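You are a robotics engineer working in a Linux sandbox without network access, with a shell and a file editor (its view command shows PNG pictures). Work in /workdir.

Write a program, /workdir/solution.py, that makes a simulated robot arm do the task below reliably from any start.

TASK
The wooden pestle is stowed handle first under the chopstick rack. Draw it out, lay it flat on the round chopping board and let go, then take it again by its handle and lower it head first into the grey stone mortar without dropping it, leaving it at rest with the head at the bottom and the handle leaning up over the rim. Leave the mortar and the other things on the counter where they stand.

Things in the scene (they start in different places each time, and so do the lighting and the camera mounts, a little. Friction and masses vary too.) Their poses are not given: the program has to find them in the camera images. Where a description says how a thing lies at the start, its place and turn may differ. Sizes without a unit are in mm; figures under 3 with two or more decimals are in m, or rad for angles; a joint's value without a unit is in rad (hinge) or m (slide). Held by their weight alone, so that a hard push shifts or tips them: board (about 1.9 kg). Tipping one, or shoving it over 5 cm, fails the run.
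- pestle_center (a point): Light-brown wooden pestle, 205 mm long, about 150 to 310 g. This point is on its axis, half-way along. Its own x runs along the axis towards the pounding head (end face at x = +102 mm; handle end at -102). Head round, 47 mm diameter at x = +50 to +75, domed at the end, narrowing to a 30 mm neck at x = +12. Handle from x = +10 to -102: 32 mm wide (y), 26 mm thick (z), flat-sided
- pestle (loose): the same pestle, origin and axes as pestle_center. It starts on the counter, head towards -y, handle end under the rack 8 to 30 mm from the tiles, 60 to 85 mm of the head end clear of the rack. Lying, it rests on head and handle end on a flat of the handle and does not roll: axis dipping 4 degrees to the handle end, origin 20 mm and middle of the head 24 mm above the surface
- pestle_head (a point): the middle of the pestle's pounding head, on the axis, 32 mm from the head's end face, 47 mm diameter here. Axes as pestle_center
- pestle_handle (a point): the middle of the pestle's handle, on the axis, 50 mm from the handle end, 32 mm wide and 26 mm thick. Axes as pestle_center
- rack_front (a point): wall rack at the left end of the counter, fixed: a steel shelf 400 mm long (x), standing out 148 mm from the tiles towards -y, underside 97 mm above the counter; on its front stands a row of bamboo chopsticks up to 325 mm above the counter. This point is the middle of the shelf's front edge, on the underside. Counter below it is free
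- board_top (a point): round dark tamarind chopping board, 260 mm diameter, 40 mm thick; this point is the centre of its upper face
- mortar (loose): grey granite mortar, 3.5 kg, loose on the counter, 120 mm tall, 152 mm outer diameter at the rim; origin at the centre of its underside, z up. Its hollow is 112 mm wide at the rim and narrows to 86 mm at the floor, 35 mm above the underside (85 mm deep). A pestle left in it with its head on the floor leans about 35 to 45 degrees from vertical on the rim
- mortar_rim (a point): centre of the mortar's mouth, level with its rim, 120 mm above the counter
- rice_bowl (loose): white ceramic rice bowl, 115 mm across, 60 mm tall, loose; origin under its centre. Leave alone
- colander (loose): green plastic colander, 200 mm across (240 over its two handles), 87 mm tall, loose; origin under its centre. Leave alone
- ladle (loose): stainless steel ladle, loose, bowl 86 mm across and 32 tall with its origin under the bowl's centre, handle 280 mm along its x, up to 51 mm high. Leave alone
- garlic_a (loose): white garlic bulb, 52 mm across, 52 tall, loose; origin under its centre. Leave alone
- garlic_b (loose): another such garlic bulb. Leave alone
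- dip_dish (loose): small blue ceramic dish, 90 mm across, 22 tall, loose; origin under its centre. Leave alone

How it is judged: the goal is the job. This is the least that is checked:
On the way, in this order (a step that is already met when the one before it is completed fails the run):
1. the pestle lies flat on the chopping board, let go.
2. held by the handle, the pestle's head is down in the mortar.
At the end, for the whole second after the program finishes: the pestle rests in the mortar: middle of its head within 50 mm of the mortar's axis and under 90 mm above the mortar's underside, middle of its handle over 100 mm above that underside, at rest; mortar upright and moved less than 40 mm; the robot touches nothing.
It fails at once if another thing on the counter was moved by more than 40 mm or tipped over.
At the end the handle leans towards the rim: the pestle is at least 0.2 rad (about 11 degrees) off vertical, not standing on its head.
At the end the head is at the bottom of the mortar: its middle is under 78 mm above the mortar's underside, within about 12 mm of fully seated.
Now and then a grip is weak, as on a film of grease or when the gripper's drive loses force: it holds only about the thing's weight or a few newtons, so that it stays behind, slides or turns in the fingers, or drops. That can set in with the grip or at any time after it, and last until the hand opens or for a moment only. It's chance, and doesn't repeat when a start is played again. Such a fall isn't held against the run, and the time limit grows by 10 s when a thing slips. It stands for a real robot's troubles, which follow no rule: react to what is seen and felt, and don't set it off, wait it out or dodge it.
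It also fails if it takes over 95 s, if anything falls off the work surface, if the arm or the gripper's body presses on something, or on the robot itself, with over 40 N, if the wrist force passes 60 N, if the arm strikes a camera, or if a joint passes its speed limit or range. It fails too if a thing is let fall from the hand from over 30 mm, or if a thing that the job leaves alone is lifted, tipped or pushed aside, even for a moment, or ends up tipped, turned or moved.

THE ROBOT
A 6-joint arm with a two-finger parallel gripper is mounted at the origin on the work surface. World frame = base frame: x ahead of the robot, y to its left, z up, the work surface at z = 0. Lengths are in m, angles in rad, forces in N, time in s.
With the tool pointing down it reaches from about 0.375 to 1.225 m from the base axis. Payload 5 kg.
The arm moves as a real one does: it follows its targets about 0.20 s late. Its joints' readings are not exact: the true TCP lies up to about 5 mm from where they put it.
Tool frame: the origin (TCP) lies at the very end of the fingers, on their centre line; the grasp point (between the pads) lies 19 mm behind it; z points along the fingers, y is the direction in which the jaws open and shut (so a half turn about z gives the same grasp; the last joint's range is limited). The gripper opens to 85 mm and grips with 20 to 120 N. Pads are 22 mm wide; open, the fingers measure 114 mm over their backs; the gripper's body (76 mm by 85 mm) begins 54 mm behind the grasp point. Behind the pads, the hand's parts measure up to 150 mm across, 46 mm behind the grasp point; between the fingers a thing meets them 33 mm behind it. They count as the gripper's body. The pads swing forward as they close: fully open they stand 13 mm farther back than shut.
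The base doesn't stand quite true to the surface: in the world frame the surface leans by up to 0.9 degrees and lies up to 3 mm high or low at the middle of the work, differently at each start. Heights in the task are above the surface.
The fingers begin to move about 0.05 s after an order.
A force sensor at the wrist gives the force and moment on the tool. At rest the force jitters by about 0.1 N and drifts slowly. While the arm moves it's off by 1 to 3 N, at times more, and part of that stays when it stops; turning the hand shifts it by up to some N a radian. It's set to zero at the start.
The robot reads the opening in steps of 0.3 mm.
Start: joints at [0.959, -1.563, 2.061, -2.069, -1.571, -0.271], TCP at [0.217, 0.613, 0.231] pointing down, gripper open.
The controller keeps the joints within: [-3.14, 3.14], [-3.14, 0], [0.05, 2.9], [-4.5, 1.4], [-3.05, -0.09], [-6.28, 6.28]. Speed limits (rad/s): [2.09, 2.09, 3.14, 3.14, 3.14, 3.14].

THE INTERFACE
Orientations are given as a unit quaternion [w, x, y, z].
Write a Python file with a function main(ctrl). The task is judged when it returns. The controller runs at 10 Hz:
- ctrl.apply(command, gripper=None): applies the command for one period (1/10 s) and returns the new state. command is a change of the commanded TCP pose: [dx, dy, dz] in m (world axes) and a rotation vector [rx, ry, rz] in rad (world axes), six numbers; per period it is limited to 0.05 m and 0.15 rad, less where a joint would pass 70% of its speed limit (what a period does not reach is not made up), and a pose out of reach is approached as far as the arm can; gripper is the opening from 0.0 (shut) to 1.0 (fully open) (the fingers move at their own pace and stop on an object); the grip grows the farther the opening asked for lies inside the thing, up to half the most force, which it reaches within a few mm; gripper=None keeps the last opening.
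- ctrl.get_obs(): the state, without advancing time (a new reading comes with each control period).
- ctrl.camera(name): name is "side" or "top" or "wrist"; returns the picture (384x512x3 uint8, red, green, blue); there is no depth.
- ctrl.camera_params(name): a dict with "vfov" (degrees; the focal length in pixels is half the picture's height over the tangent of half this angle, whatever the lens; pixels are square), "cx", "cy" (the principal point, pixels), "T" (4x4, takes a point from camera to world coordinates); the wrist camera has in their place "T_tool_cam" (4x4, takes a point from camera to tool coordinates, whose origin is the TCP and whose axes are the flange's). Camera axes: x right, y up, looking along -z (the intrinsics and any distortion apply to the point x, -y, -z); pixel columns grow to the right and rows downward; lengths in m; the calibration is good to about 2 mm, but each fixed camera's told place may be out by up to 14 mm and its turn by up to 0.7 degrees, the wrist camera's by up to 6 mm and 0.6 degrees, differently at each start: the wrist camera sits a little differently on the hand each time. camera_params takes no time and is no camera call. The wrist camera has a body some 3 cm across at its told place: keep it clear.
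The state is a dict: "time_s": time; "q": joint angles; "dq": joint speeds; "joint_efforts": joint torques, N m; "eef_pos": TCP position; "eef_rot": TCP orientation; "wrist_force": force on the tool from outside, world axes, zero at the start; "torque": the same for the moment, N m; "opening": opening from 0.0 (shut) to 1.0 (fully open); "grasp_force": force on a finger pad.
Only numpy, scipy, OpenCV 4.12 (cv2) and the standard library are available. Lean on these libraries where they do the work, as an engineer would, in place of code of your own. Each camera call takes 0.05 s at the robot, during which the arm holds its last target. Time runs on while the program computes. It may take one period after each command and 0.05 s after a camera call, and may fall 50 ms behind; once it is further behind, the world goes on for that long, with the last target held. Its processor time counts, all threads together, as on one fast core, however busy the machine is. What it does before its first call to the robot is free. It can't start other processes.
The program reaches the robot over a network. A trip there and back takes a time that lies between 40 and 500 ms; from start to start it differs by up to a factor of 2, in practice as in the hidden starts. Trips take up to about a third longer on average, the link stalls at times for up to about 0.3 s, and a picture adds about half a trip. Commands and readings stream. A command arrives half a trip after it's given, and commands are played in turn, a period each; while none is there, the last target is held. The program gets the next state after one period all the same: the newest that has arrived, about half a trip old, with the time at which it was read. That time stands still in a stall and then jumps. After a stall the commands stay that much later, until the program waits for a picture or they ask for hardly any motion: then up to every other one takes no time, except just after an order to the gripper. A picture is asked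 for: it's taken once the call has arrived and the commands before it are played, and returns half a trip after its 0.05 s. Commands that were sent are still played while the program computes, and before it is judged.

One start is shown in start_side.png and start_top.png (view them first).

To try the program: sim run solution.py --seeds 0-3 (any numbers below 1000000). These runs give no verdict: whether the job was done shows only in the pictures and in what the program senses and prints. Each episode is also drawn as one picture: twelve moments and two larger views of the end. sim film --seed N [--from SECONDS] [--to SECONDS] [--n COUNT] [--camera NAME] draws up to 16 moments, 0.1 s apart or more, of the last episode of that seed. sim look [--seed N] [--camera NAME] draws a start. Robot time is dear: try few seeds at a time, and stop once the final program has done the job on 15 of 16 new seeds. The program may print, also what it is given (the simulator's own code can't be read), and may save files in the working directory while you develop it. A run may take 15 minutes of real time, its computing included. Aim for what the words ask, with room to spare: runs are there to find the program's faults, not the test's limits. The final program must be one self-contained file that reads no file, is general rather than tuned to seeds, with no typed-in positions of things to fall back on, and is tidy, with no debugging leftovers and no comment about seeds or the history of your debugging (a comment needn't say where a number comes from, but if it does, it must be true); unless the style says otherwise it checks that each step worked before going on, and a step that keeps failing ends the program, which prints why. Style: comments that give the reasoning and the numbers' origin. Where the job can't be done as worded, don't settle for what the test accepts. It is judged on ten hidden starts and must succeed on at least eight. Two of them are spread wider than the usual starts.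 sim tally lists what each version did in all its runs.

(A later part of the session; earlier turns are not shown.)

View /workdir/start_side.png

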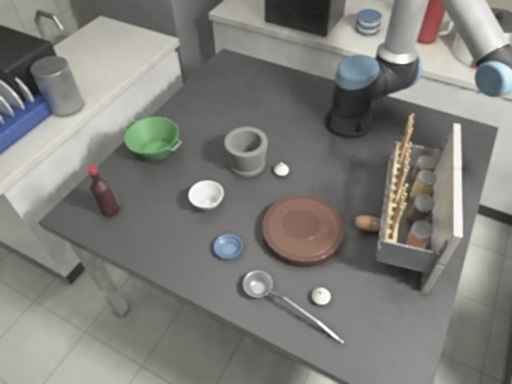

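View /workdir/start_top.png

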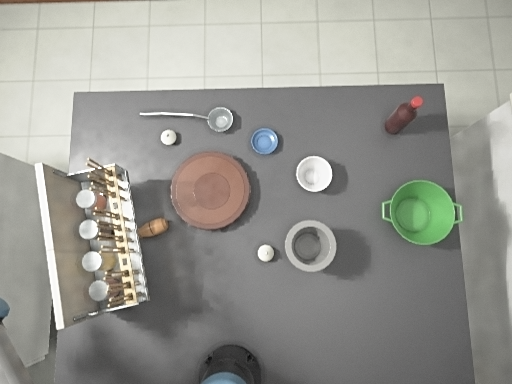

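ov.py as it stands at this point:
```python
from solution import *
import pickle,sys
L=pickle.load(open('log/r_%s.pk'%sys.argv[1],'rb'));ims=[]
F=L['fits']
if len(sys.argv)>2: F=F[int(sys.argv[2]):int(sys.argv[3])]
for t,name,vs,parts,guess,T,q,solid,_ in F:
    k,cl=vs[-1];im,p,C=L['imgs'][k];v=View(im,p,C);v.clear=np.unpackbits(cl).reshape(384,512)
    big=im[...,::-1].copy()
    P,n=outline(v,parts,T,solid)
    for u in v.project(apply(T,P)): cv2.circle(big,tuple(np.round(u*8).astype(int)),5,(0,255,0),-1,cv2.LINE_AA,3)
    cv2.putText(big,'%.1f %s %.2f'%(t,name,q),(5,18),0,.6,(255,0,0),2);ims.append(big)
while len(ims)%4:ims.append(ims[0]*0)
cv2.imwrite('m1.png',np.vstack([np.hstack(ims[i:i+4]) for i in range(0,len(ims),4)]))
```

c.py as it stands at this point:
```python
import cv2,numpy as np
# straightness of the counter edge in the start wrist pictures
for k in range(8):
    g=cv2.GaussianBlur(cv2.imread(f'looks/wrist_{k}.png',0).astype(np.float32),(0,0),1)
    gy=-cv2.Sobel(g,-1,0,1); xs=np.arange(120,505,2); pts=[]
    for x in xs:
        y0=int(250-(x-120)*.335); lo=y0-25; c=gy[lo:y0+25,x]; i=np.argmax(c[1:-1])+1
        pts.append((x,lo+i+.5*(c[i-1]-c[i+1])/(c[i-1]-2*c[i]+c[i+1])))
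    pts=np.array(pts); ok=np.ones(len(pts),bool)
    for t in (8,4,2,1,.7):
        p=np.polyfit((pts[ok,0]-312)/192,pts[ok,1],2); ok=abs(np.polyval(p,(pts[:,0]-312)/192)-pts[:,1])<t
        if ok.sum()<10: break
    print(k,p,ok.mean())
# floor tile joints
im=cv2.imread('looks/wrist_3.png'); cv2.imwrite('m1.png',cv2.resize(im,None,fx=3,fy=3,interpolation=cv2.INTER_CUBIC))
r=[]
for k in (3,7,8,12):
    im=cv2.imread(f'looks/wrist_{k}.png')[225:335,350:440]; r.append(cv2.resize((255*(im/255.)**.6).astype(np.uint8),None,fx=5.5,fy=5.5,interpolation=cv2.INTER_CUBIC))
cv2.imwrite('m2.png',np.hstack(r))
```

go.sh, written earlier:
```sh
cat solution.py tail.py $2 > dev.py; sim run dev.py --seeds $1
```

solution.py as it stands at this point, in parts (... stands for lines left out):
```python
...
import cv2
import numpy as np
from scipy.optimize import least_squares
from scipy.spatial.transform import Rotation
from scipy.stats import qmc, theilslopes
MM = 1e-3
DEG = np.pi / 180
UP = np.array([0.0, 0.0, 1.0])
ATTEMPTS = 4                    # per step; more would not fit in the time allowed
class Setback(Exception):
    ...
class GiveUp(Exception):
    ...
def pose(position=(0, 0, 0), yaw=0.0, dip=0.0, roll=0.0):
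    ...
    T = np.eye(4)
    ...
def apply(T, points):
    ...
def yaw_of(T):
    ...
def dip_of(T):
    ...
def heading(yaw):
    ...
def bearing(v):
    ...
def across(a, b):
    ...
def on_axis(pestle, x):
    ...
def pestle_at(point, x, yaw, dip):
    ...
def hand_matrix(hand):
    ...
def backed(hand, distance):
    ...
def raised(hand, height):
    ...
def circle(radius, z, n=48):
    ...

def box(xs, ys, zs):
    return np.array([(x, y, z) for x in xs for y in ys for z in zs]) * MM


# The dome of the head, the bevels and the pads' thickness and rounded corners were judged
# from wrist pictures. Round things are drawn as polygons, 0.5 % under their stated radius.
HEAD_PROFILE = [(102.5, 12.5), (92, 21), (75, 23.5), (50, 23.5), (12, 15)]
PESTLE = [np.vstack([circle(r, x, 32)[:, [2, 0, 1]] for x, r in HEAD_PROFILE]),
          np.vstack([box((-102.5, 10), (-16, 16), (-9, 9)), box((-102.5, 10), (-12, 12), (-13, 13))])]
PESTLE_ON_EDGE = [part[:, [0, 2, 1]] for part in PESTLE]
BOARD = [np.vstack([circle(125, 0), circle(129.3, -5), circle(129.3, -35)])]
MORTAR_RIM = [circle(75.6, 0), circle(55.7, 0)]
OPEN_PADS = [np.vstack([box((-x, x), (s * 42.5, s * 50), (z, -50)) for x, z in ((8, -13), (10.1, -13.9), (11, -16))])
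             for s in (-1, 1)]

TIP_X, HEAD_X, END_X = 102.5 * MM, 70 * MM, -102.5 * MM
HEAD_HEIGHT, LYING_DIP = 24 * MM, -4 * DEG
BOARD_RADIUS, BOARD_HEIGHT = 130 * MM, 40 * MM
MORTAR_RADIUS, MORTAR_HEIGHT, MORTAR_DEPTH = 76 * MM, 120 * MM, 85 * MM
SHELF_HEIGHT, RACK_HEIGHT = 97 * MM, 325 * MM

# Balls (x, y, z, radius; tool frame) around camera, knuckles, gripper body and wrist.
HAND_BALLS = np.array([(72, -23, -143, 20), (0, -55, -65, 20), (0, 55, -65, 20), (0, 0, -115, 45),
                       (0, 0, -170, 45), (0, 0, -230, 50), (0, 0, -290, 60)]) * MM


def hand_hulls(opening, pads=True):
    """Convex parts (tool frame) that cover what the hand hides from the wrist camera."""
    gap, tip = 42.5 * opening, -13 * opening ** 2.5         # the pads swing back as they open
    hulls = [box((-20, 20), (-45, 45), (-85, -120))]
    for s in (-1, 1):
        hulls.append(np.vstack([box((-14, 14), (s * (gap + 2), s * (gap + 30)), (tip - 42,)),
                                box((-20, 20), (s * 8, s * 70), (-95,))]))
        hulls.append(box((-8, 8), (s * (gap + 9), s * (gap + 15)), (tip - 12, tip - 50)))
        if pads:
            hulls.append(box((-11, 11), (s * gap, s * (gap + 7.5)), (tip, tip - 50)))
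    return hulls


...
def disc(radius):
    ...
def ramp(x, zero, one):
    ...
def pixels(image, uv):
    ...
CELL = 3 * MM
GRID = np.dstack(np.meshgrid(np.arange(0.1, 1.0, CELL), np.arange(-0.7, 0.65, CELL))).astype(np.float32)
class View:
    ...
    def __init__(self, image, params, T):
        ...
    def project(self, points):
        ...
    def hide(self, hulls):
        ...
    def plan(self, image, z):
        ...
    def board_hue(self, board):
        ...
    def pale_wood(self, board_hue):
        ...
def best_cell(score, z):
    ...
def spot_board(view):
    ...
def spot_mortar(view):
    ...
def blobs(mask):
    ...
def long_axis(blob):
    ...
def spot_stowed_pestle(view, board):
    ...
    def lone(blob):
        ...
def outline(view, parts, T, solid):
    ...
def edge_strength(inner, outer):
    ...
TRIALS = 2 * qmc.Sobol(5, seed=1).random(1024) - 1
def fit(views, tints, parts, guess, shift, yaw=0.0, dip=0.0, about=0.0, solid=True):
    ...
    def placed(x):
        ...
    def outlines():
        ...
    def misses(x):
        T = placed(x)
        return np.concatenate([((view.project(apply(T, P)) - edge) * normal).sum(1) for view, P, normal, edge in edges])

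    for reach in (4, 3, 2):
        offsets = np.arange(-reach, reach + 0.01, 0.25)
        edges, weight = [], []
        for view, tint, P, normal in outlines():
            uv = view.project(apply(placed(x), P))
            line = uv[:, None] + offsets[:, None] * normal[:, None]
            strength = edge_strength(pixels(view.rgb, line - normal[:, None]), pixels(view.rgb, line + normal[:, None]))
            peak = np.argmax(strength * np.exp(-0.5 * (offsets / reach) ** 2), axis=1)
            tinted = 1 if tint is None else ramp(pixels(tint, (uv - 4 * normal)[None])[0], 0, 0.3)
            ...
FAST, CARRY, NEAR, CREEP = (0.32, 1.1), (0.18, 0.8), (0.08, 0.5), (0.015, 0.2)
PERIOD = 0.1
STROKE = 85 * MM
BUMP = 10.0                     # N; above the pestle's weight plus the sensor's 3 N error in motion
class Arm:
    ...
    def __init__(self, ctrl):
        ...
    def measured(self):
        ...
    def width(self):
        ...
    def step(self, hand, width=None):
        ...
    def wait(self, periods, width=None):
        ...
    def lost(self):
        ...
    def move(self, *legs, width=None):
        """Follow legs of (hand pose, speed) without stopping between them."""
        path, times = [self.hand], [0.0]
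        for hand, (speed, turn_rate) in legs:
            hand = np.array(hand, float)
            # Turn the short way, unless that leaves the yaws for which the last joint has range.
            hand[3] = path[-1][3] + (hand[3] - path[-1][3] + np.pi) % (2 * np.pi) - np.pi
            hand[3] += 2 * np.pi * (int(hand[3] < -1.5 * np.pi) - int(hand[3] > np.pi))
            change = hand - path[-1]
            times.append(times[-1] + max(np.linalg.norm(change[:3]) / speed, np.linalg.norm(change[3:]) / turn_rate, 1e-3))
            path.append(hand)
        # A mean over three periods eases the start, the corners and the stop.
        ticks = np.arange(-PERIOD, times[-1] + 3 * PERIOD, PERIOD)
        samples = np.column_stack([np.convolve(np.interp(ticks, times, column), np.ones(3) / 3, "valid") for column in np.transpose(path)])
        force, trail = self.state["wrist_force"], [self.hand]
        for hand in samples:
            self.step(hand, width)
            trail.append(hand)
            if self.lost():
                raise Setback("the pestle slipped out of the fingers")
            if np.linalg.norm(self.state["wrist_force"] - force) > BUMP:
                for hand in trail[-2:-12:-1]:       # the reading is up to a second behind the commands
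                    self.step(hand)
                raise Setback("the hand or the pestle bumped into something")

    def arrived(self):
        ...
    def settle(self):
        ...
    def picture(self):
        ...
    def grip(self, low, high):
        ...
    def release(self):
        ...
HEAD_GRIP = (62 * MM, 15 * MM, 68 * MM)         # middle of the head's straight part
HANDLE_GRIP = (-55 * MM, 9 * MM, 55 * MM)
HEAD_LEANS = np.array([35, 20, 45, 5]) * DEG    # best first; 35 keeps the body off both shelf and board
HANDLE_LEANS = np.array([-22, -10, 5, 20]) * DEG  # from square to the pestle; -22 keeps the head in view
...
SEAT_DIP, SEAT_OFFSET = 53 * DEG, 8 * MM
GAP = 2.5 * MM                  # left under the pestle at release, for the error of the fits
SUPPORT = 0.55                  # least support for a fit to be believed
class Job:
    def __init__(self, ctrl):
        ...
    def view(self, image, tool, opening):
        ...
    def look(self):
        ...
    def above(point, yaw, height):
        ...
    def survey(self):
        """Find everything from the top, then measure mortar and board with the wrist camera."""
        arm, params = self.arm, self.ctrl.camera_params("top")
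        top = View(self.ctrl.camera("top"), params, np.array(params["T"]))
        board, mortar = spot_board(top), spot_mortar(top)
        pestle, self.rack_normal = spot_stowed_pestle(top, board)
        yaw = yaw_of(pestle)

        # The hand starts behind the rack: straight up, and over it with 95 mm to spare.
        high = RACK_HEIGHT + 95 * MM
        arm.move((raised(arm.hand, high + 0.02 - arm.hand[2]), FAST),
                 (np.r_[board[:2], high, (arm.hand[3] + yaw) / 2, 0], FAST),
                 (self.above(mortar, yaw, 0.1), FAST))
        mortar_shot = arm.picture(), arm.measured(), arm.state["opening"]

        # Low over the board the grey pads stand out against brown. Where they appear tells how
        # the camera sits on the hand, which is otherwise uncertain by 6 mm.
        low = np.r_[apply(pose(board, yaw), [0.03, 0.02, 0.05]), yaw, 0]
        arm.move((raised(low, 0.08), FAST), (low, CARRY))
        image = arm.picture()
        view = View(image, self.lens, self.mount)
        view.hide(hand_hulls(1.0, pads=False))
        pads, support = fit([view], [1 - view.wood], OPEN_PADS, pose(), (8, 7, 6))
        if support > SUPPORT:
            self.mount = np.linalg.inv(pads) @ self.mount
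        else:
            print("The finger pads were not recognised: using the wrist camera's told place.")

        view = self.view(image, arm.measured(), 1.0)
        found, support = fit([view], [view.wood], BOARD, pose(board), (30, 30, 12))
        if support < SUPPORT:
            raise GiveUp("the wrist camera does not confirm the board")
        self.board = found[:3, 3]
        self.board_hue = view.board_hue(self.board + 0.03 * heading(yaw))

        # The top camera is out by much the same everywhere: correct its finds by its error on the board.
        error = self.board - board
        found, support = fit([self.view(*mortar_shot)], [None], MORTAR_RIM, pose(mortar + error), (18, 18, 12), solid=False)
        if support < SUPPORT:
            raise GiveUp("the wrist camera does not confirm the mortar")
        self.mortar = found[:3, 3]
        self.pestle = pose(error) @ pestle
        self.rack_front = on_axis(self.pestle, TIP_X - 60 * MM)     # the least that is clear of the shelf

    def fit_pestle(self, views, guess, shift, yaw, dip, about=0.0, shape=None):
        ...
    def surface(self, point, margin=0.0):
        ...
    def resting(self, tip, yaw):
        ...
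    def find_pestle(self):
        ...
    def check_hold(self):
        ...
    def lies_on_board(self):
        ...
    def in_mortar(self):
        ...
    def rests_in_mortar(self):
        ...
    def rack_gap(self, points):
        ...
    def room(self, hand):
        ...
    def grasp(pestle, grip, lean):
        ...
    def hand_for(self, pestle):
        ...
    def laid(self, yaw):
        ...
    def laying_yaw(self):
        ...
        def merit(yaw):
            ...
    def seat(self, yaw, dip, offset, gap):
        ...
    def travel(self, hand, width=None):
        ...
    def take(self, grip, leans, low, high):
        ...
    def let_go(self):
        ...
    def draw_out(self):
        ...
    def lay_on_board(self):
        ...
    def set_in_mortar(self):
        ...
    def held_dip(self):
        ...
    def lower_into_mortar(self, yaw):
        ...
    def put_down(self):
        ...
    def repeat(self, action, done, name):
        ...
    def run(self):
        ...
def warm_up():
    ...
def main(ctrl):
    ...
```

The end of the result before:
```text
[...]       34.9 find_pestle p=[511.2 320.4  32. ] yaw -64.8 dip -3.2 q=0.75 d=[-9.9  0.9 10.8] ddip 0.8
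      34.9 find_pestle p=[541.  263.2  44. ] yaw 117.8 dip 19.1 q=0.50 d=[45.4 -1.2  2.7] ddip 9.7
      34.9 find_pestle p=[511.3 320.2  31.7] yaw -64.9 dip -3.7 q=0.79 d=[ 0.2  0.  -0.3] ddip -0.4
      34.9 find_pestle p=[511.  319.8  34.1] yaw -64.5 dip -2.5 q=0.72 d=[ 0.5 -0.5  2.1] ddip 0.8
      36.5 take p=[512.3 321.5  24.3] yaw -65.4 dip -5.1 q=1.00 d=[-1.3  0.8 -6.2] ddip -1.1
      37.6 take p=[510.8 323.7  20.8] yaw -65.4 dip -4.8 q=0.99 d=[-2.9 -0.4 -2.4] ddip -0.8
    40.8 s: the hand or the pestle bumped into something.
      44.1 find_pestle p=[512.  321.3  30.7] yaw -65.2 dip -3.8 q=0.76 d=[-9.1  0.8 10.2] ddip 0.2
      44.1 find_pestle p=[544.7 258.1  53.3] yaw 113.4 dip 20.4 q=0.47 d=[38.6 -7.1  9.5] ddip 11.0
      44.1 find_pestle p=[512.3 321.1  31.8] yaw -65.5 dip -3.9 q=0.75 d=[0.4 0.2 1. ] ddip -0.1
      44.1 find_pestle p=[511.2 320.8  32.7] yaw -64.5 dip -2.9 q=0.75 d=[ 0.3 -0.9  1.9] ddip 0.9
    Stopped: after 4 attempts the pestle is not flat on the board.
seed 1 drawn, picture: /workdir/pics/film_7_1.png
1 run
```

```bash
cd /workdir; python3 ov.py 576_510 0 12; cat > st.py <<'E'
import pickle,sys,numpy as np
np.set_printoptions(precision=3,suppress=True,linewidth=200)
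L=pickle.load(open('log/r_%s.pk'%sys.argv[1],'rb'))
for o,h,w in L['steps']:
    if float(sys.argv[2])<=o['time_s']<=float(sys.argv[3]): print('%.2f'%o['time_s'],h,np.round(o['eef_pos']*1e3,1),np.round(o['wrist_force'],1),np.round(o['torque'],2),'%s %.1f %.1f'%(w and round(w*1e3,1),o['opening']*85,o['grasp_force']))
E
python3 st.py 576_510 9.4 14
```

View /workdir/m1.png

```text
9.80 [ 0.546  0.243  0.064 -1.144  0.611] [546.2 241.3  66.7] [-0.6  0.3  0.5] [-1.08 -0.48  0.  ] 68.0 84.9 0.0
9.90 [ 0.544  0.245  0.06  -1.145  0.611] [546.2 241.3  66.6] [-0.5  0.3  0.4] [-1.08 -0.47  0.01] 68.0 84.9 0.0
10.00 [ 0.543  0.249  0.053 -1.145  0.611] [546.2 241.4  66.4] [-0.3  0.4  0.3] [-1.08 -0.48  0.  ] 68.0 75.2 0.0
10.11 [ 0.541  0.253  0.047 -1.145  0.611] [545.8 242.2  65. ] [-0.5  0.2  1. ] [-1.09 -0.48  0.01] 68.0 68.0 0.0
10.21 [ 0.539  0.257  0.04  -1.145  0.611] [545.1 244.   62.1] [-0.1 -0.1  1.1] [-1.08 -0.49  0.01] 68.0 68.0 0.0
10.31 [ 0.537  0.262  0.033 -1.145  0.611] [543.8 246.9  57.1] [ 0.3 -0.2  0.4] [-1.08 -0.47  0.01] 68.0 68.0 0.0
10.41 [ 0.535  0.266  0.027 -1.145  0.611] [542.  250.5  51. ] [-0.3  0.   0.2] [-1.09 -0.47  0.  ] 68.0 68.0 0.0
10.50 [ 0.534  0.269  0.022 -1.145  0.611] [540.4 254.1  45.1] [0.1 0.3 0.1] [-1.07 -0.48  0.02] 68.0 68.0 0.0
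10.60 [ 0.532  0.271  0.018 -1.145  0.611] [538.5 258.2  38.6] [ 0.5  0.3 -0.2] [-1.08 -0.48  0.01] 68.0 68.0 0.0
10.71 [ 0.532  0.273  0.016 -1.145  0.611] [536.5 262.6  31.7] [-0.5  0.1  0.6] [-1.08 -0.47  0.01] 68.0 68.0 0.0
10.80 [ 0.531  0.274  0.015 -1.145  0.611] [534.9 266.   26.4] [-1.   1.  -0.2] [-1.08 -0.48  0.01] 68.0 68.0 0.0
10.89 [ 0.531  0.274  0.014 -1.145  0.611] [533.6 268.7  22. ] [-0.5  0.8 -0.3] [-1.08 -0.49  0.01] 68.0 68.0 0.0
11.01 [ 0.531  0.274  0.014 -1.145  0.611] [532.4 271.2  18.1] [-0.8  0.3 -0.2] [-1.09 -0.48  0.01] 0.0 68.0 0.0
11.10 [ 0.531  0.274  0.014 -1.145  0.611] [531.9 272.5  16.2] [-0.6  0.5  0.1] [-1.08 -0.48  0.01] 0.0 68.0 0.0
11.21 [ 0.531  0.274  0.014 -1.145  0.611] [531.5 273.3  14.9] [-0.6  0.3  0.2] [-1.09 -0.48  0.01] 0.0 58.7 0.0
11.30 [ 0.531  0.274  0.014 -1.145  0.611] [531.4 273.6  14.4] [-1.3 -1.5  4.9] [-0.67 -0.07  0.1 ] 0.0 45.2 36.5
11.41 [ 0.531  0.274  0.014 -1.145  0.611] [531.5 273.8  14.4] [-1.8 -1.1  7.6] [-0.17  0.43  0.33] 0.0 44.5 60.2
11.51 [ 0.531  0.274  0.014 -1.145  0.611] [531.6 273.9  14.4] [-1.8 -1.3  8.2] [-0.16  0.47  0.35] 0.0 44.5 60.2
11.61 [ 0.532  0.273  0.016 -1.145  0.602] [531.6 273.9  14.4] [-2.  -1.2  8.4] [-0.14  0.45  0.33] None 44.5 60.2
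11.71 [ 0.533  0.271  0.019 -1.145  0.584] [531.6 273.9  14.4] [-1.8 -1.3  8.4] [-0.15  0.47  0.35] None 44.5 60.2
11.80 [ 0.534  0.268  0.024 -1.145  0.558] [531.6 273.8  14.4] [-1.4  0.7  5.7] [-0.06  0.19  0.14] None 44.5 60.4
11.90 [ 0.535  0.266  0.03  -1.145  0.532] [531.6 273.3  15.1] [-0.6  0.6 -0.6] [-1.12 -0.49  0.  ] None 44.5 61.0
12.01 [ 0.536  0.263  0.035 -1.145  0.505] [532.1 271.9  17.4] [ 0.2 -0.4 -1.3] [-1.17 -0.52  0.02] None 44.5 61.1
12.11 [ 0.538  0.26   0.04  -1.145  0.479] [533.  269.8  21.3] [-0.4  0.5 -2.2] [-1.25 -0.55  0.02] None 44.5 61.1
12.21 [ 0.536  0.263  0.035 -1.145  0.505] [534.1 267.3  25.9] [-0.5  0.8 -0.9] [-1.28 -0.58  0.01] None 44.5 61.1
12.31 [ 0.535  0.266  0.03  -1.145  0.532] [535.3 264.7  30.9] [-0.1  0.5 -1.6] [-1.23 -0.55  0.01] None 44.5 61.2
12.41 [ 0.534  0.268  0.024 -1.145  0.558] [536.5 262.4  35.4] [-0.8  0.2  0.2] [-1.12 -0.5  -0.  ] None 44.5 61.2
12.51 [ 0.533  0.271  0.019 -1.145  0.584] [536.6 262.5  35.6] [-1.   0.7  0.2] [-1.14 -0.49  0.01] None 44.5 61.2
12.61 [ 0.532  0.273  0.016 -1.145  0.602] [535.7 264.1  32.3] [-0.6  0.8 -0.9] [-1.2  -0.53  0.01] None 44.5 61.2
12.71 [ 0.531  0.274  0.014 -1.145  0.611] [534.6 266.5  27.7] [-0.8 -0.2 -0.3] [-1.26 -0.54  0.  ] None 44.5 61.2
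12.81 [ 0.531  0.274  0.014 -1.145  0.611] [533.4 269.1  22.8] [-0.6  0.6 -1.6] [-1.29 -0.56  0.01] None 44.5 61.2
12.91 [ 0.531  0.274  0.014 -1.145  0.611] [532.4 271.2  18.7] [ 0.2  0.2 -1.2] [-1.21 -0.53  0.01] None 44.5 61.1
13.01 [ 0.531  0.274  0.014 -1.145  0.611] [531.7 272.7  16. ] [-0.5 -0.6 -0.4] [-1.18 -0.5   0.01] None 44.5 61.0
13.11 [ 0.531  0.274  0.014 -1.145  0.611] [531.4 273.4  14.7] [-0.7 -0.2  2.8] [-0.87 -0.26  0.09] None 44.5 61.4
13.19 [ 0.531  0.274  0.014 -1.145  0.611] [531.6 273.6  14.5] [-1.2 -1.3  7. ] [-0.43  0.15  0.22] None 44.5 61.7
13.31 [ 0.531  0.274  0.014 -1.145  0.611] [531.7 273.8  14.4] [-1.  -1.7  8.3] [-0.33  0.24  0.26] 42.5 44.5 61.8
13.41 [ 0.531  0.274  0.014 -1.145  0.611] [531.7 273.8  14.4] [-1.2 -1.9  8.4] [-0.31  0.26  0.27] 43.5 44.5 61.9
13.49 [ 0.531  0.274  0.014 -1.145  0.611] [531.7 273.8  14.4] [-1.  -1.6  8.5] [-0.29  0.25  0.24] 44.5 44.5 61.9
13.61 [ 0.531  0.274  0.014 -1.145  0.611] [531.8 273.8  14.4] [-0.9 -1.7  8.6] [-0.3   0.27  0.27] 45.5 44.5 61.9
13.70 [ 0.531  0.274  0.014 -1.145  0.611] [531.7 273.8  14.4] [-1.2 -1.8  8.6] [-0.3   0.28  0.26] 46.5 44.5 61.9
13.80 [ 0.531  0.274  0.014 -1.145  0.611] [531.7 273.8  14.4] [ 0.5 -0.6  4.5] [-0.72 -0.43 -0.07] 48.5 45.5 23.5
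13.90 [ 0.531  0.274  0.014 -1.145  0.611] [531.6 273.8  14.3] [0.3 0.2 2.6] [-0.83 -0.53 -0.1 ] 66.5 46.5 2.7
```

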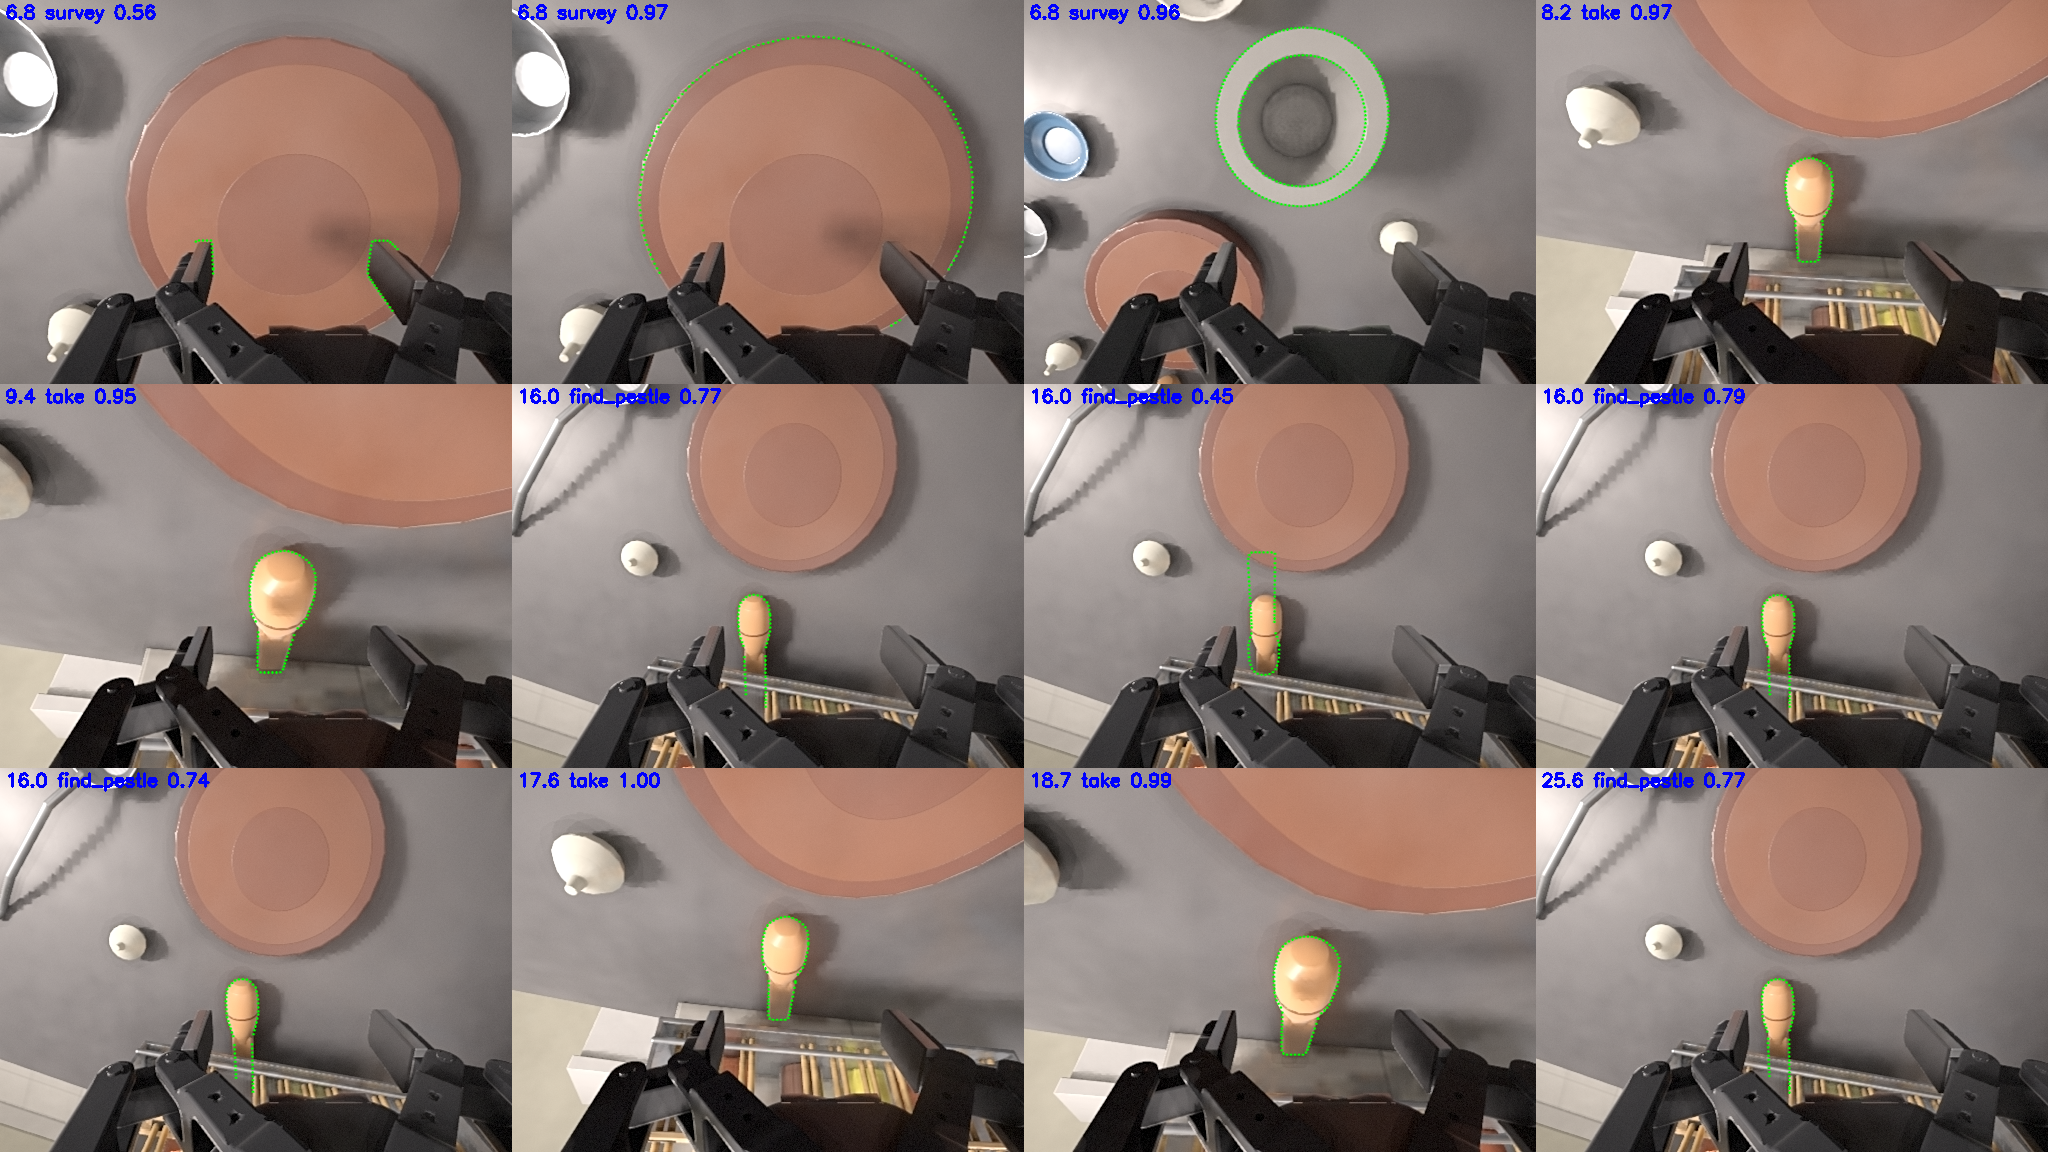

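```bash
cd /workdir; python3 - <<'E'
s=open('solution.py').read()
s=s.replace("""            strength = edge_strength(pixels(view.rgb, line - normal[:, None]), pixels(view.rgb, line + normal[:, None]))
            peak = np.argmax(strength * np.exp(-0.5 * (offsets / reach) ** 2), axis=1)
""","""            inner, outer = pixels(view.rgb, line - normal[:, None]), pixels(view.rgb, line + normal[:, None])
            # The plain step places the edge: the relative one peaks on its darker side.
            peak = np.argmax(np.linalg.norm(inner - outer, axis=2) * np.exp(-0.25 * (offsets / reach) ** 2), axis=1)
            strength = edge_strength(inner, outer)
""")
s=s.replace("force, trail = self.state[\"wrist_force\"], [self.hand]","limit, trail = np.linalg.norm(self.state[\"wrist_force\"]) + BUMP, [self.hand]")
s=s.replace("np.linalg.norm(self.state[\"wrist_force\"] - force) > BUMP","np.linalg.norm(self.state[\"wrist_force\"]) > limit")
open('solution.py','w').write(s)
E
cat > rp.py <<'E'
from solution import *
import solution,pickle,sys
def load(n): return pickle.load(open('log/r_%s.pk'%n,'rb'))
def views(L,f):
    out=[]
    for k,cl in f[2]:
        v=View(*L['imgs'][k]);v.clear=np.unpackbits(cl).reshape(384,512);out.append(v)
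    return out
def zoom(v,parts,T,solid,box,sc):
    x0,y0,x1,y1=box
    im=cv2.resize((v.rgb[y0:y1,x0:x1,::-1]**.7*255).astype(np.uint8),None,fx=sc,fy=sc,interpolation=cv2.INTER_CUBIC)
    P,n=outline(v,parts,T,solid)
    for u in (v.project(apply(T,P))-[x0,y0]+.5)*sc: cv2.circle(im,tuple(np.round(u).astype(int)),2,(0,255,0),-1)
    return im
def show(T,q): return '%s yaw %.1f dip %.1f q %.2f'%(np.round(T[:3,3]*1e3,1),yaw_of(T)/DEG,dip_of(T)/DEG,q)
E
cat > c.py <<'E'
from rp import *
L=load('576_510');F=L['fits'];h=L['job']['hue']
v=views(L,F[0])[0];T,q=fit([v],[1-v.wood],OPEN_PADS,pose(),(8,7,6));print(show(T,q))
a=zoom(v,OPEN_PADS,T,True,(170,225,430,335),7)
ims=[]
for i in (3,4,7):
    v=views(L,F[i])[-1];T,q=fit([v],[v.pale_wood(h)],PESTLE,F[i][5],(8,8,8),3,1);print(show(T,q));ims.append(zoom(v,PESTLE,T,True,(220,150,321,310),6))
b=np.hstack(ims);cv2.imwrite('m1.png',np.vstack([a[:,:b.shape[1]],b]))
E
python3 c.py
```

View /workdir/m1.png

```text
[-2.1 -3.7 -2.8] yaw 0.0 dip -0.0 q 0.56
[509.7 321.9  25.4] yaw -65.7 dip -3.6 q 0.90
[508.5 322.9  19.8] yaw -65.5 dip -4.6 q 0.91
[510.7 319.9  29.6] yaw -65.4 dip -4.5 q 0.77
```

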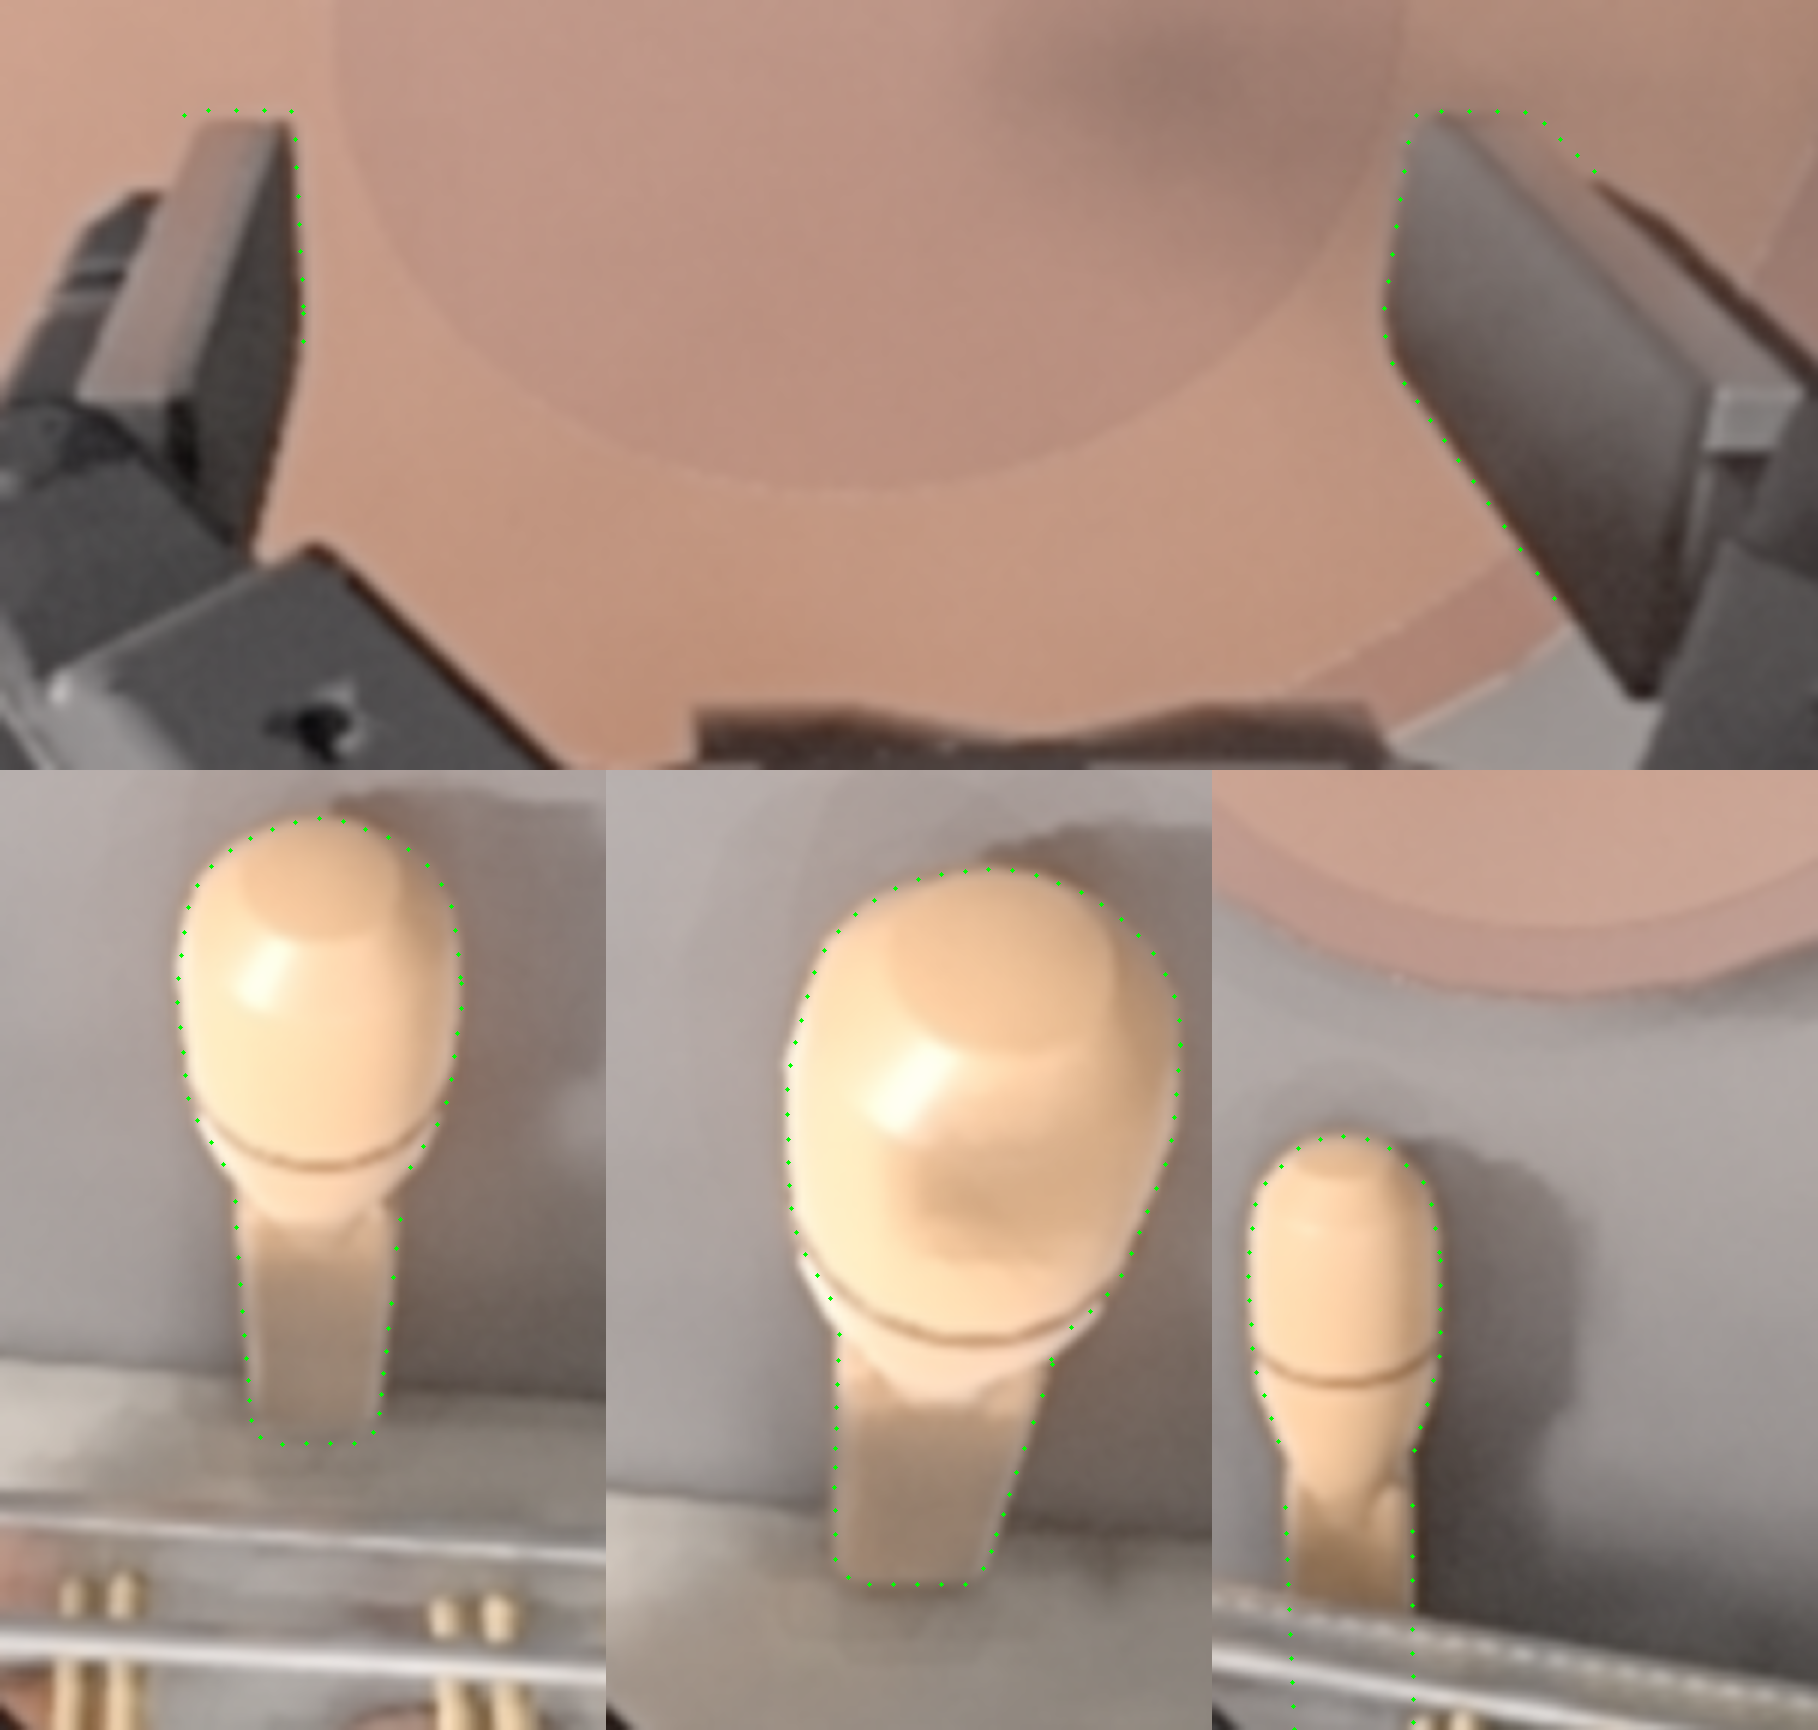

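```bash
cd /workdir; python3 - <<'E'
s=open('solution.py').read()
s=s.replace("(50, 23.5), (12, 15)]","(50, 23.5), (35, 22), (12, 15)]")
a=s.index("OPEN_PADS =");b=s.index("TIP_X, HEAD_X")
s=s[:a]+'''OPEN_PADS = [np.vstack([box((-x, x), (y,), (z, -50.5)) for x, z in ((7.6, -13), (9.7, -13.9), (10.6, -16))])
             for y in (-42.5, 42.5)]     # their gripping faces; the sides mirror what is behind them

'''+s[b:]
s=s.replace("pads, support = fit([view], [1 - view.wood], OPEN_PADS, pose(), (8, 7, 6))","pads, support = fit([view], [1 - view.wood], OPEN_PADS, pose(), (8, 7, 6), yaw=0.4)")
s=s.replace("        view.hide(hand_hulls(1.0, pads=False))\n","")
s=s.replace("def hand_hulls(opening, pads=True):","def hand_hulls(opening):")
s=s.replace("""        hulls.append(box((-8, 8), (s * (gap + 9), s * (gap + 15)), (tip - 12, tip - 50)))
        if pads:
            hulls.append(box((-11, 11), (s * gap, s * (gap + 7.5)), (tip, tip - 50)))
""","""        hulls.append(np.vstack([box((-11, 11), (s * gap, s * (gap + 7.5)), (tip, tip - 50)),
                                box((-8, 8), (s * (gap + 15),), (tip - 12, tip - 50))]))
""")
open('solution.py','w').write(s)
E
sh go.sh 1-2
```

```text
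seed 1: ran (45.66 s, 0.67 s of it while the program computed)
  peaks (forces smoothed over 0.04 s; joint_speed as a share of its limit): {'wrist_N': 7.99, 'joint_speed': 0.58}
  printed:
      6.7 survey p=[-0.5 -3.4 -3.7] yaw 0.1 dip -0.0 q=0.64 d=[-0.5 -3.4 -3.7] ddip -0.0
      6.7 survey p=[576.   54.6  41.1] yaw 0.0 dip -0.0 q=0.93 d=[ 17.  -16.4   1.1] ddip -0.0
      6.7 survey p=[ 510.3 -244.   119.8] yaw 0.0 dip -0.0 q=0.95 d=[-8.7 -4.7 -1.3] ddip -0.0
      log 575_510 hue 17.335442
      8.2 take p=[508.3 325.1  23. ] yaw -65.5 dip -3.7 q=0.91 d=[-3.2  0.6  5. ] ddip 0.3
      9.4 take p=[508.1 324.7  20.3] yaw -65.3 dip -4.7 q=0.96 d=[ 0.1 -0.2 -2.1] ddip -0.7
      14.0 check_hold p=[575.3 180.5  91.6] yaw -65.3 dip -15.7 q=0.76 d=[-3.7  0.9 -1.4] ddip 1.3
      15.8 check_hold p=[575.7  54.8  94.7] yaw -35.4 dip -4.0 q=0.78 d=[-0.4 -0.1 -0.4] ddip 0.0
      19.9 lay_on_board p=[579.9  51.9  56.9] yaw -35.1 dip -6.2 q=0.97 d=[ 4.4  0.  -3.6] ddip -2.2
    20.2 s: the pestle is flat on the board.
      21.2 take p=[583.4  50.7  57.7] yaw -35.4 dip -3.7 q=0.95 d=[3.6 1.3 0.9] ddip 0.3
      22.3 take p=[583.8  50.3  57.6] yaw -35.4 dip -2.5 q=0.93 d=[0.6 0.  1.3] ddip 1.5
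      25.3 check_hold p=[583.4  51.8  61. ] yaw -35.4 dip -0.6 q=0.94 d=[ -2.1   0.9 -19.6] ddip 2.0
    25.6 s: the pestle did not come up with the hand.
      28.5 find_pestle p=[579.9  53.   57. ] yaw -35.0 dip -5.6 q=0.98 d=[-3.7  0.9 -1. ] ddip -1.6
      28.5 find_pestle p=[578.2  55.5  72.1] yaw 148.6 dip 14.7 q=0.55 d=[ -7.4   1.9 -10.3] ddip 18.7
      28.5 find_pestle p=[579.9  53.   56.9] yaw -35.1 dip -5.5 q=0.98 d=[ 0.   0.  -0.1] ddip 0.1
      28.5 find_pestle p=[579.4  51.7  56.3] yaw -33.9 dip -6.5 q=0.79 d=[ 0.3 -1.3 -0.7] ddip -0.9
      29.9 take p=[583.1  51.9  57.2] yaw -35.1 dip -3.7 q=0.95 d=[3.2 1.  0.4] ddip 0.3
      31.0 take p=[583.9  51.2  57.4] yaw -35.2 dip -2.5 q=0.94 d=[1.1 0.  1.5] ddip 1.5
      34.1 check_hold p=[582.7  52.1  82.3] yaw -35.2 dip -3.6 q=0.92 d=[-1.4  0.1 -0.8] ddip -1.1
      37.9 check_hold p=[ 478.9 -228.7  248.7] yaw -25.6 dip 52.4 q=0.89 d=[ 0.   0.1 -1.5] ddip -0.6
      39.6 check_hold p=[ 479.4 -229.4  149.3] yaw -25.6 dip 52.7 q=0.87 d=[-0.1 -0.1 -0.2] ddip -0.4
      43.9 set_in_mortar p=[ 479.2 -229.   111.3] yaw -25.6 dip 46.8 q=0.94 d=[ 6.1  0.1 -3.7] ddip -1.2
    44.2 s: the pestle is resting in the mortar.
seed 2: ran (41.22 s, 0.19 s of it while the program computed)
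  peaks (forces smoothed over 0.04 s; joint_speed as a share of its limit): {'wrist_N': 10.73, 'joint_speed': 0.5}
  printed:
      7.4 survey p=[-3.6  1.4 -2. ] yaw 0.2 dip -0.0 q=0.71 d=[-3.6  1.4 -2. ] ddip -0.0
      7.4 survey p=[505.5  22.4  42.9] yaw 0.0 dip -0.0 q=0.93 d=[-8.5 -0.6  2.9] ddip -0.0
      7.4 survey p=[ 519.8 -305.6  117.2] yaw 0.0 dip -0.0 q=0.90 d=[-0.7 -4.  -5.7] ddip -0.0
      log 505_519 hue 18.17809
      9.4 take p=[498.8 320.1  25. ] yaw -132.3 dip -4.4 q=1.00 d=[-1.5  2.1  5.7] ddip -0.4
      10.6 take p=[500.5 321.8  22.4] yaw -132.2 dip -3.8 q=0.95 d=[-2.5  0.2 -2.6] ddip 0.2
      15.5 check_hold p=[389.3 198.8  94.5] yaw -132.2 dip -18.9 q=0.78 d=[ 1.8  0.5 -0.3] ddip -1.9
      18.1 check_hold p=[505.1  22.8  96.7] yaw -72.3 dip -3.9 q=0.93 d=[-0.4 -0.3 -0.3] ddip 0.1
      22.9 lay_on_board p=[505.8  21.5  59.2] yaw -72.4 dip -6.1 q=0.99 d=[ 0.6 -0.  -3. ] ddip -2.1
    23.3 s: the pestle is flat on the board.
      24.3 take p=[507.6  19.8  59.5] yaw -72.5 dip -3.7 q=0.99 d=[2.2 1.3 0.5] ddip 0.3
      25.6 take p=[507.8  19.3  58.2] yaw -72.6 dip -3.8 q=0.98 d=[ 0.4  0.1 -1.2] ddip 0.2
      28.8 check_hold p=[507.3  20.2  83.8] yaw -72.6 dip -3.9 q=0.97 d=[-0.9 -0.1  0.8] ddip -0.1
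      33.0 check_hold p=[ 490.  -287.7  246. ] yaw -30.5 dip 52.8 q=0.97 d=[ 0.6 -0.  -1.3] ddip -0.2
      34.9 check_hold p=[ 490.9 -288.2  148.3] yaw -30.4 dip 52.5 q=0.98 d=[-1.2  0.3  1. ] ddip -0.5
      39.4 set_in_mortar p=[ 493.1 -292.5  115.9] yaw -31.8 dip 45.0 q=0.93 d=[ 3.9 -3.4  6.9] ddip -3.0
    39.8 s: the pestle is resting in the mortar.
seed 1 drawn, picture: /workdir/pics/film_9_1.png
seed 2 drawn, picture: /workdir/pics/film_9_2.png
2 run
```

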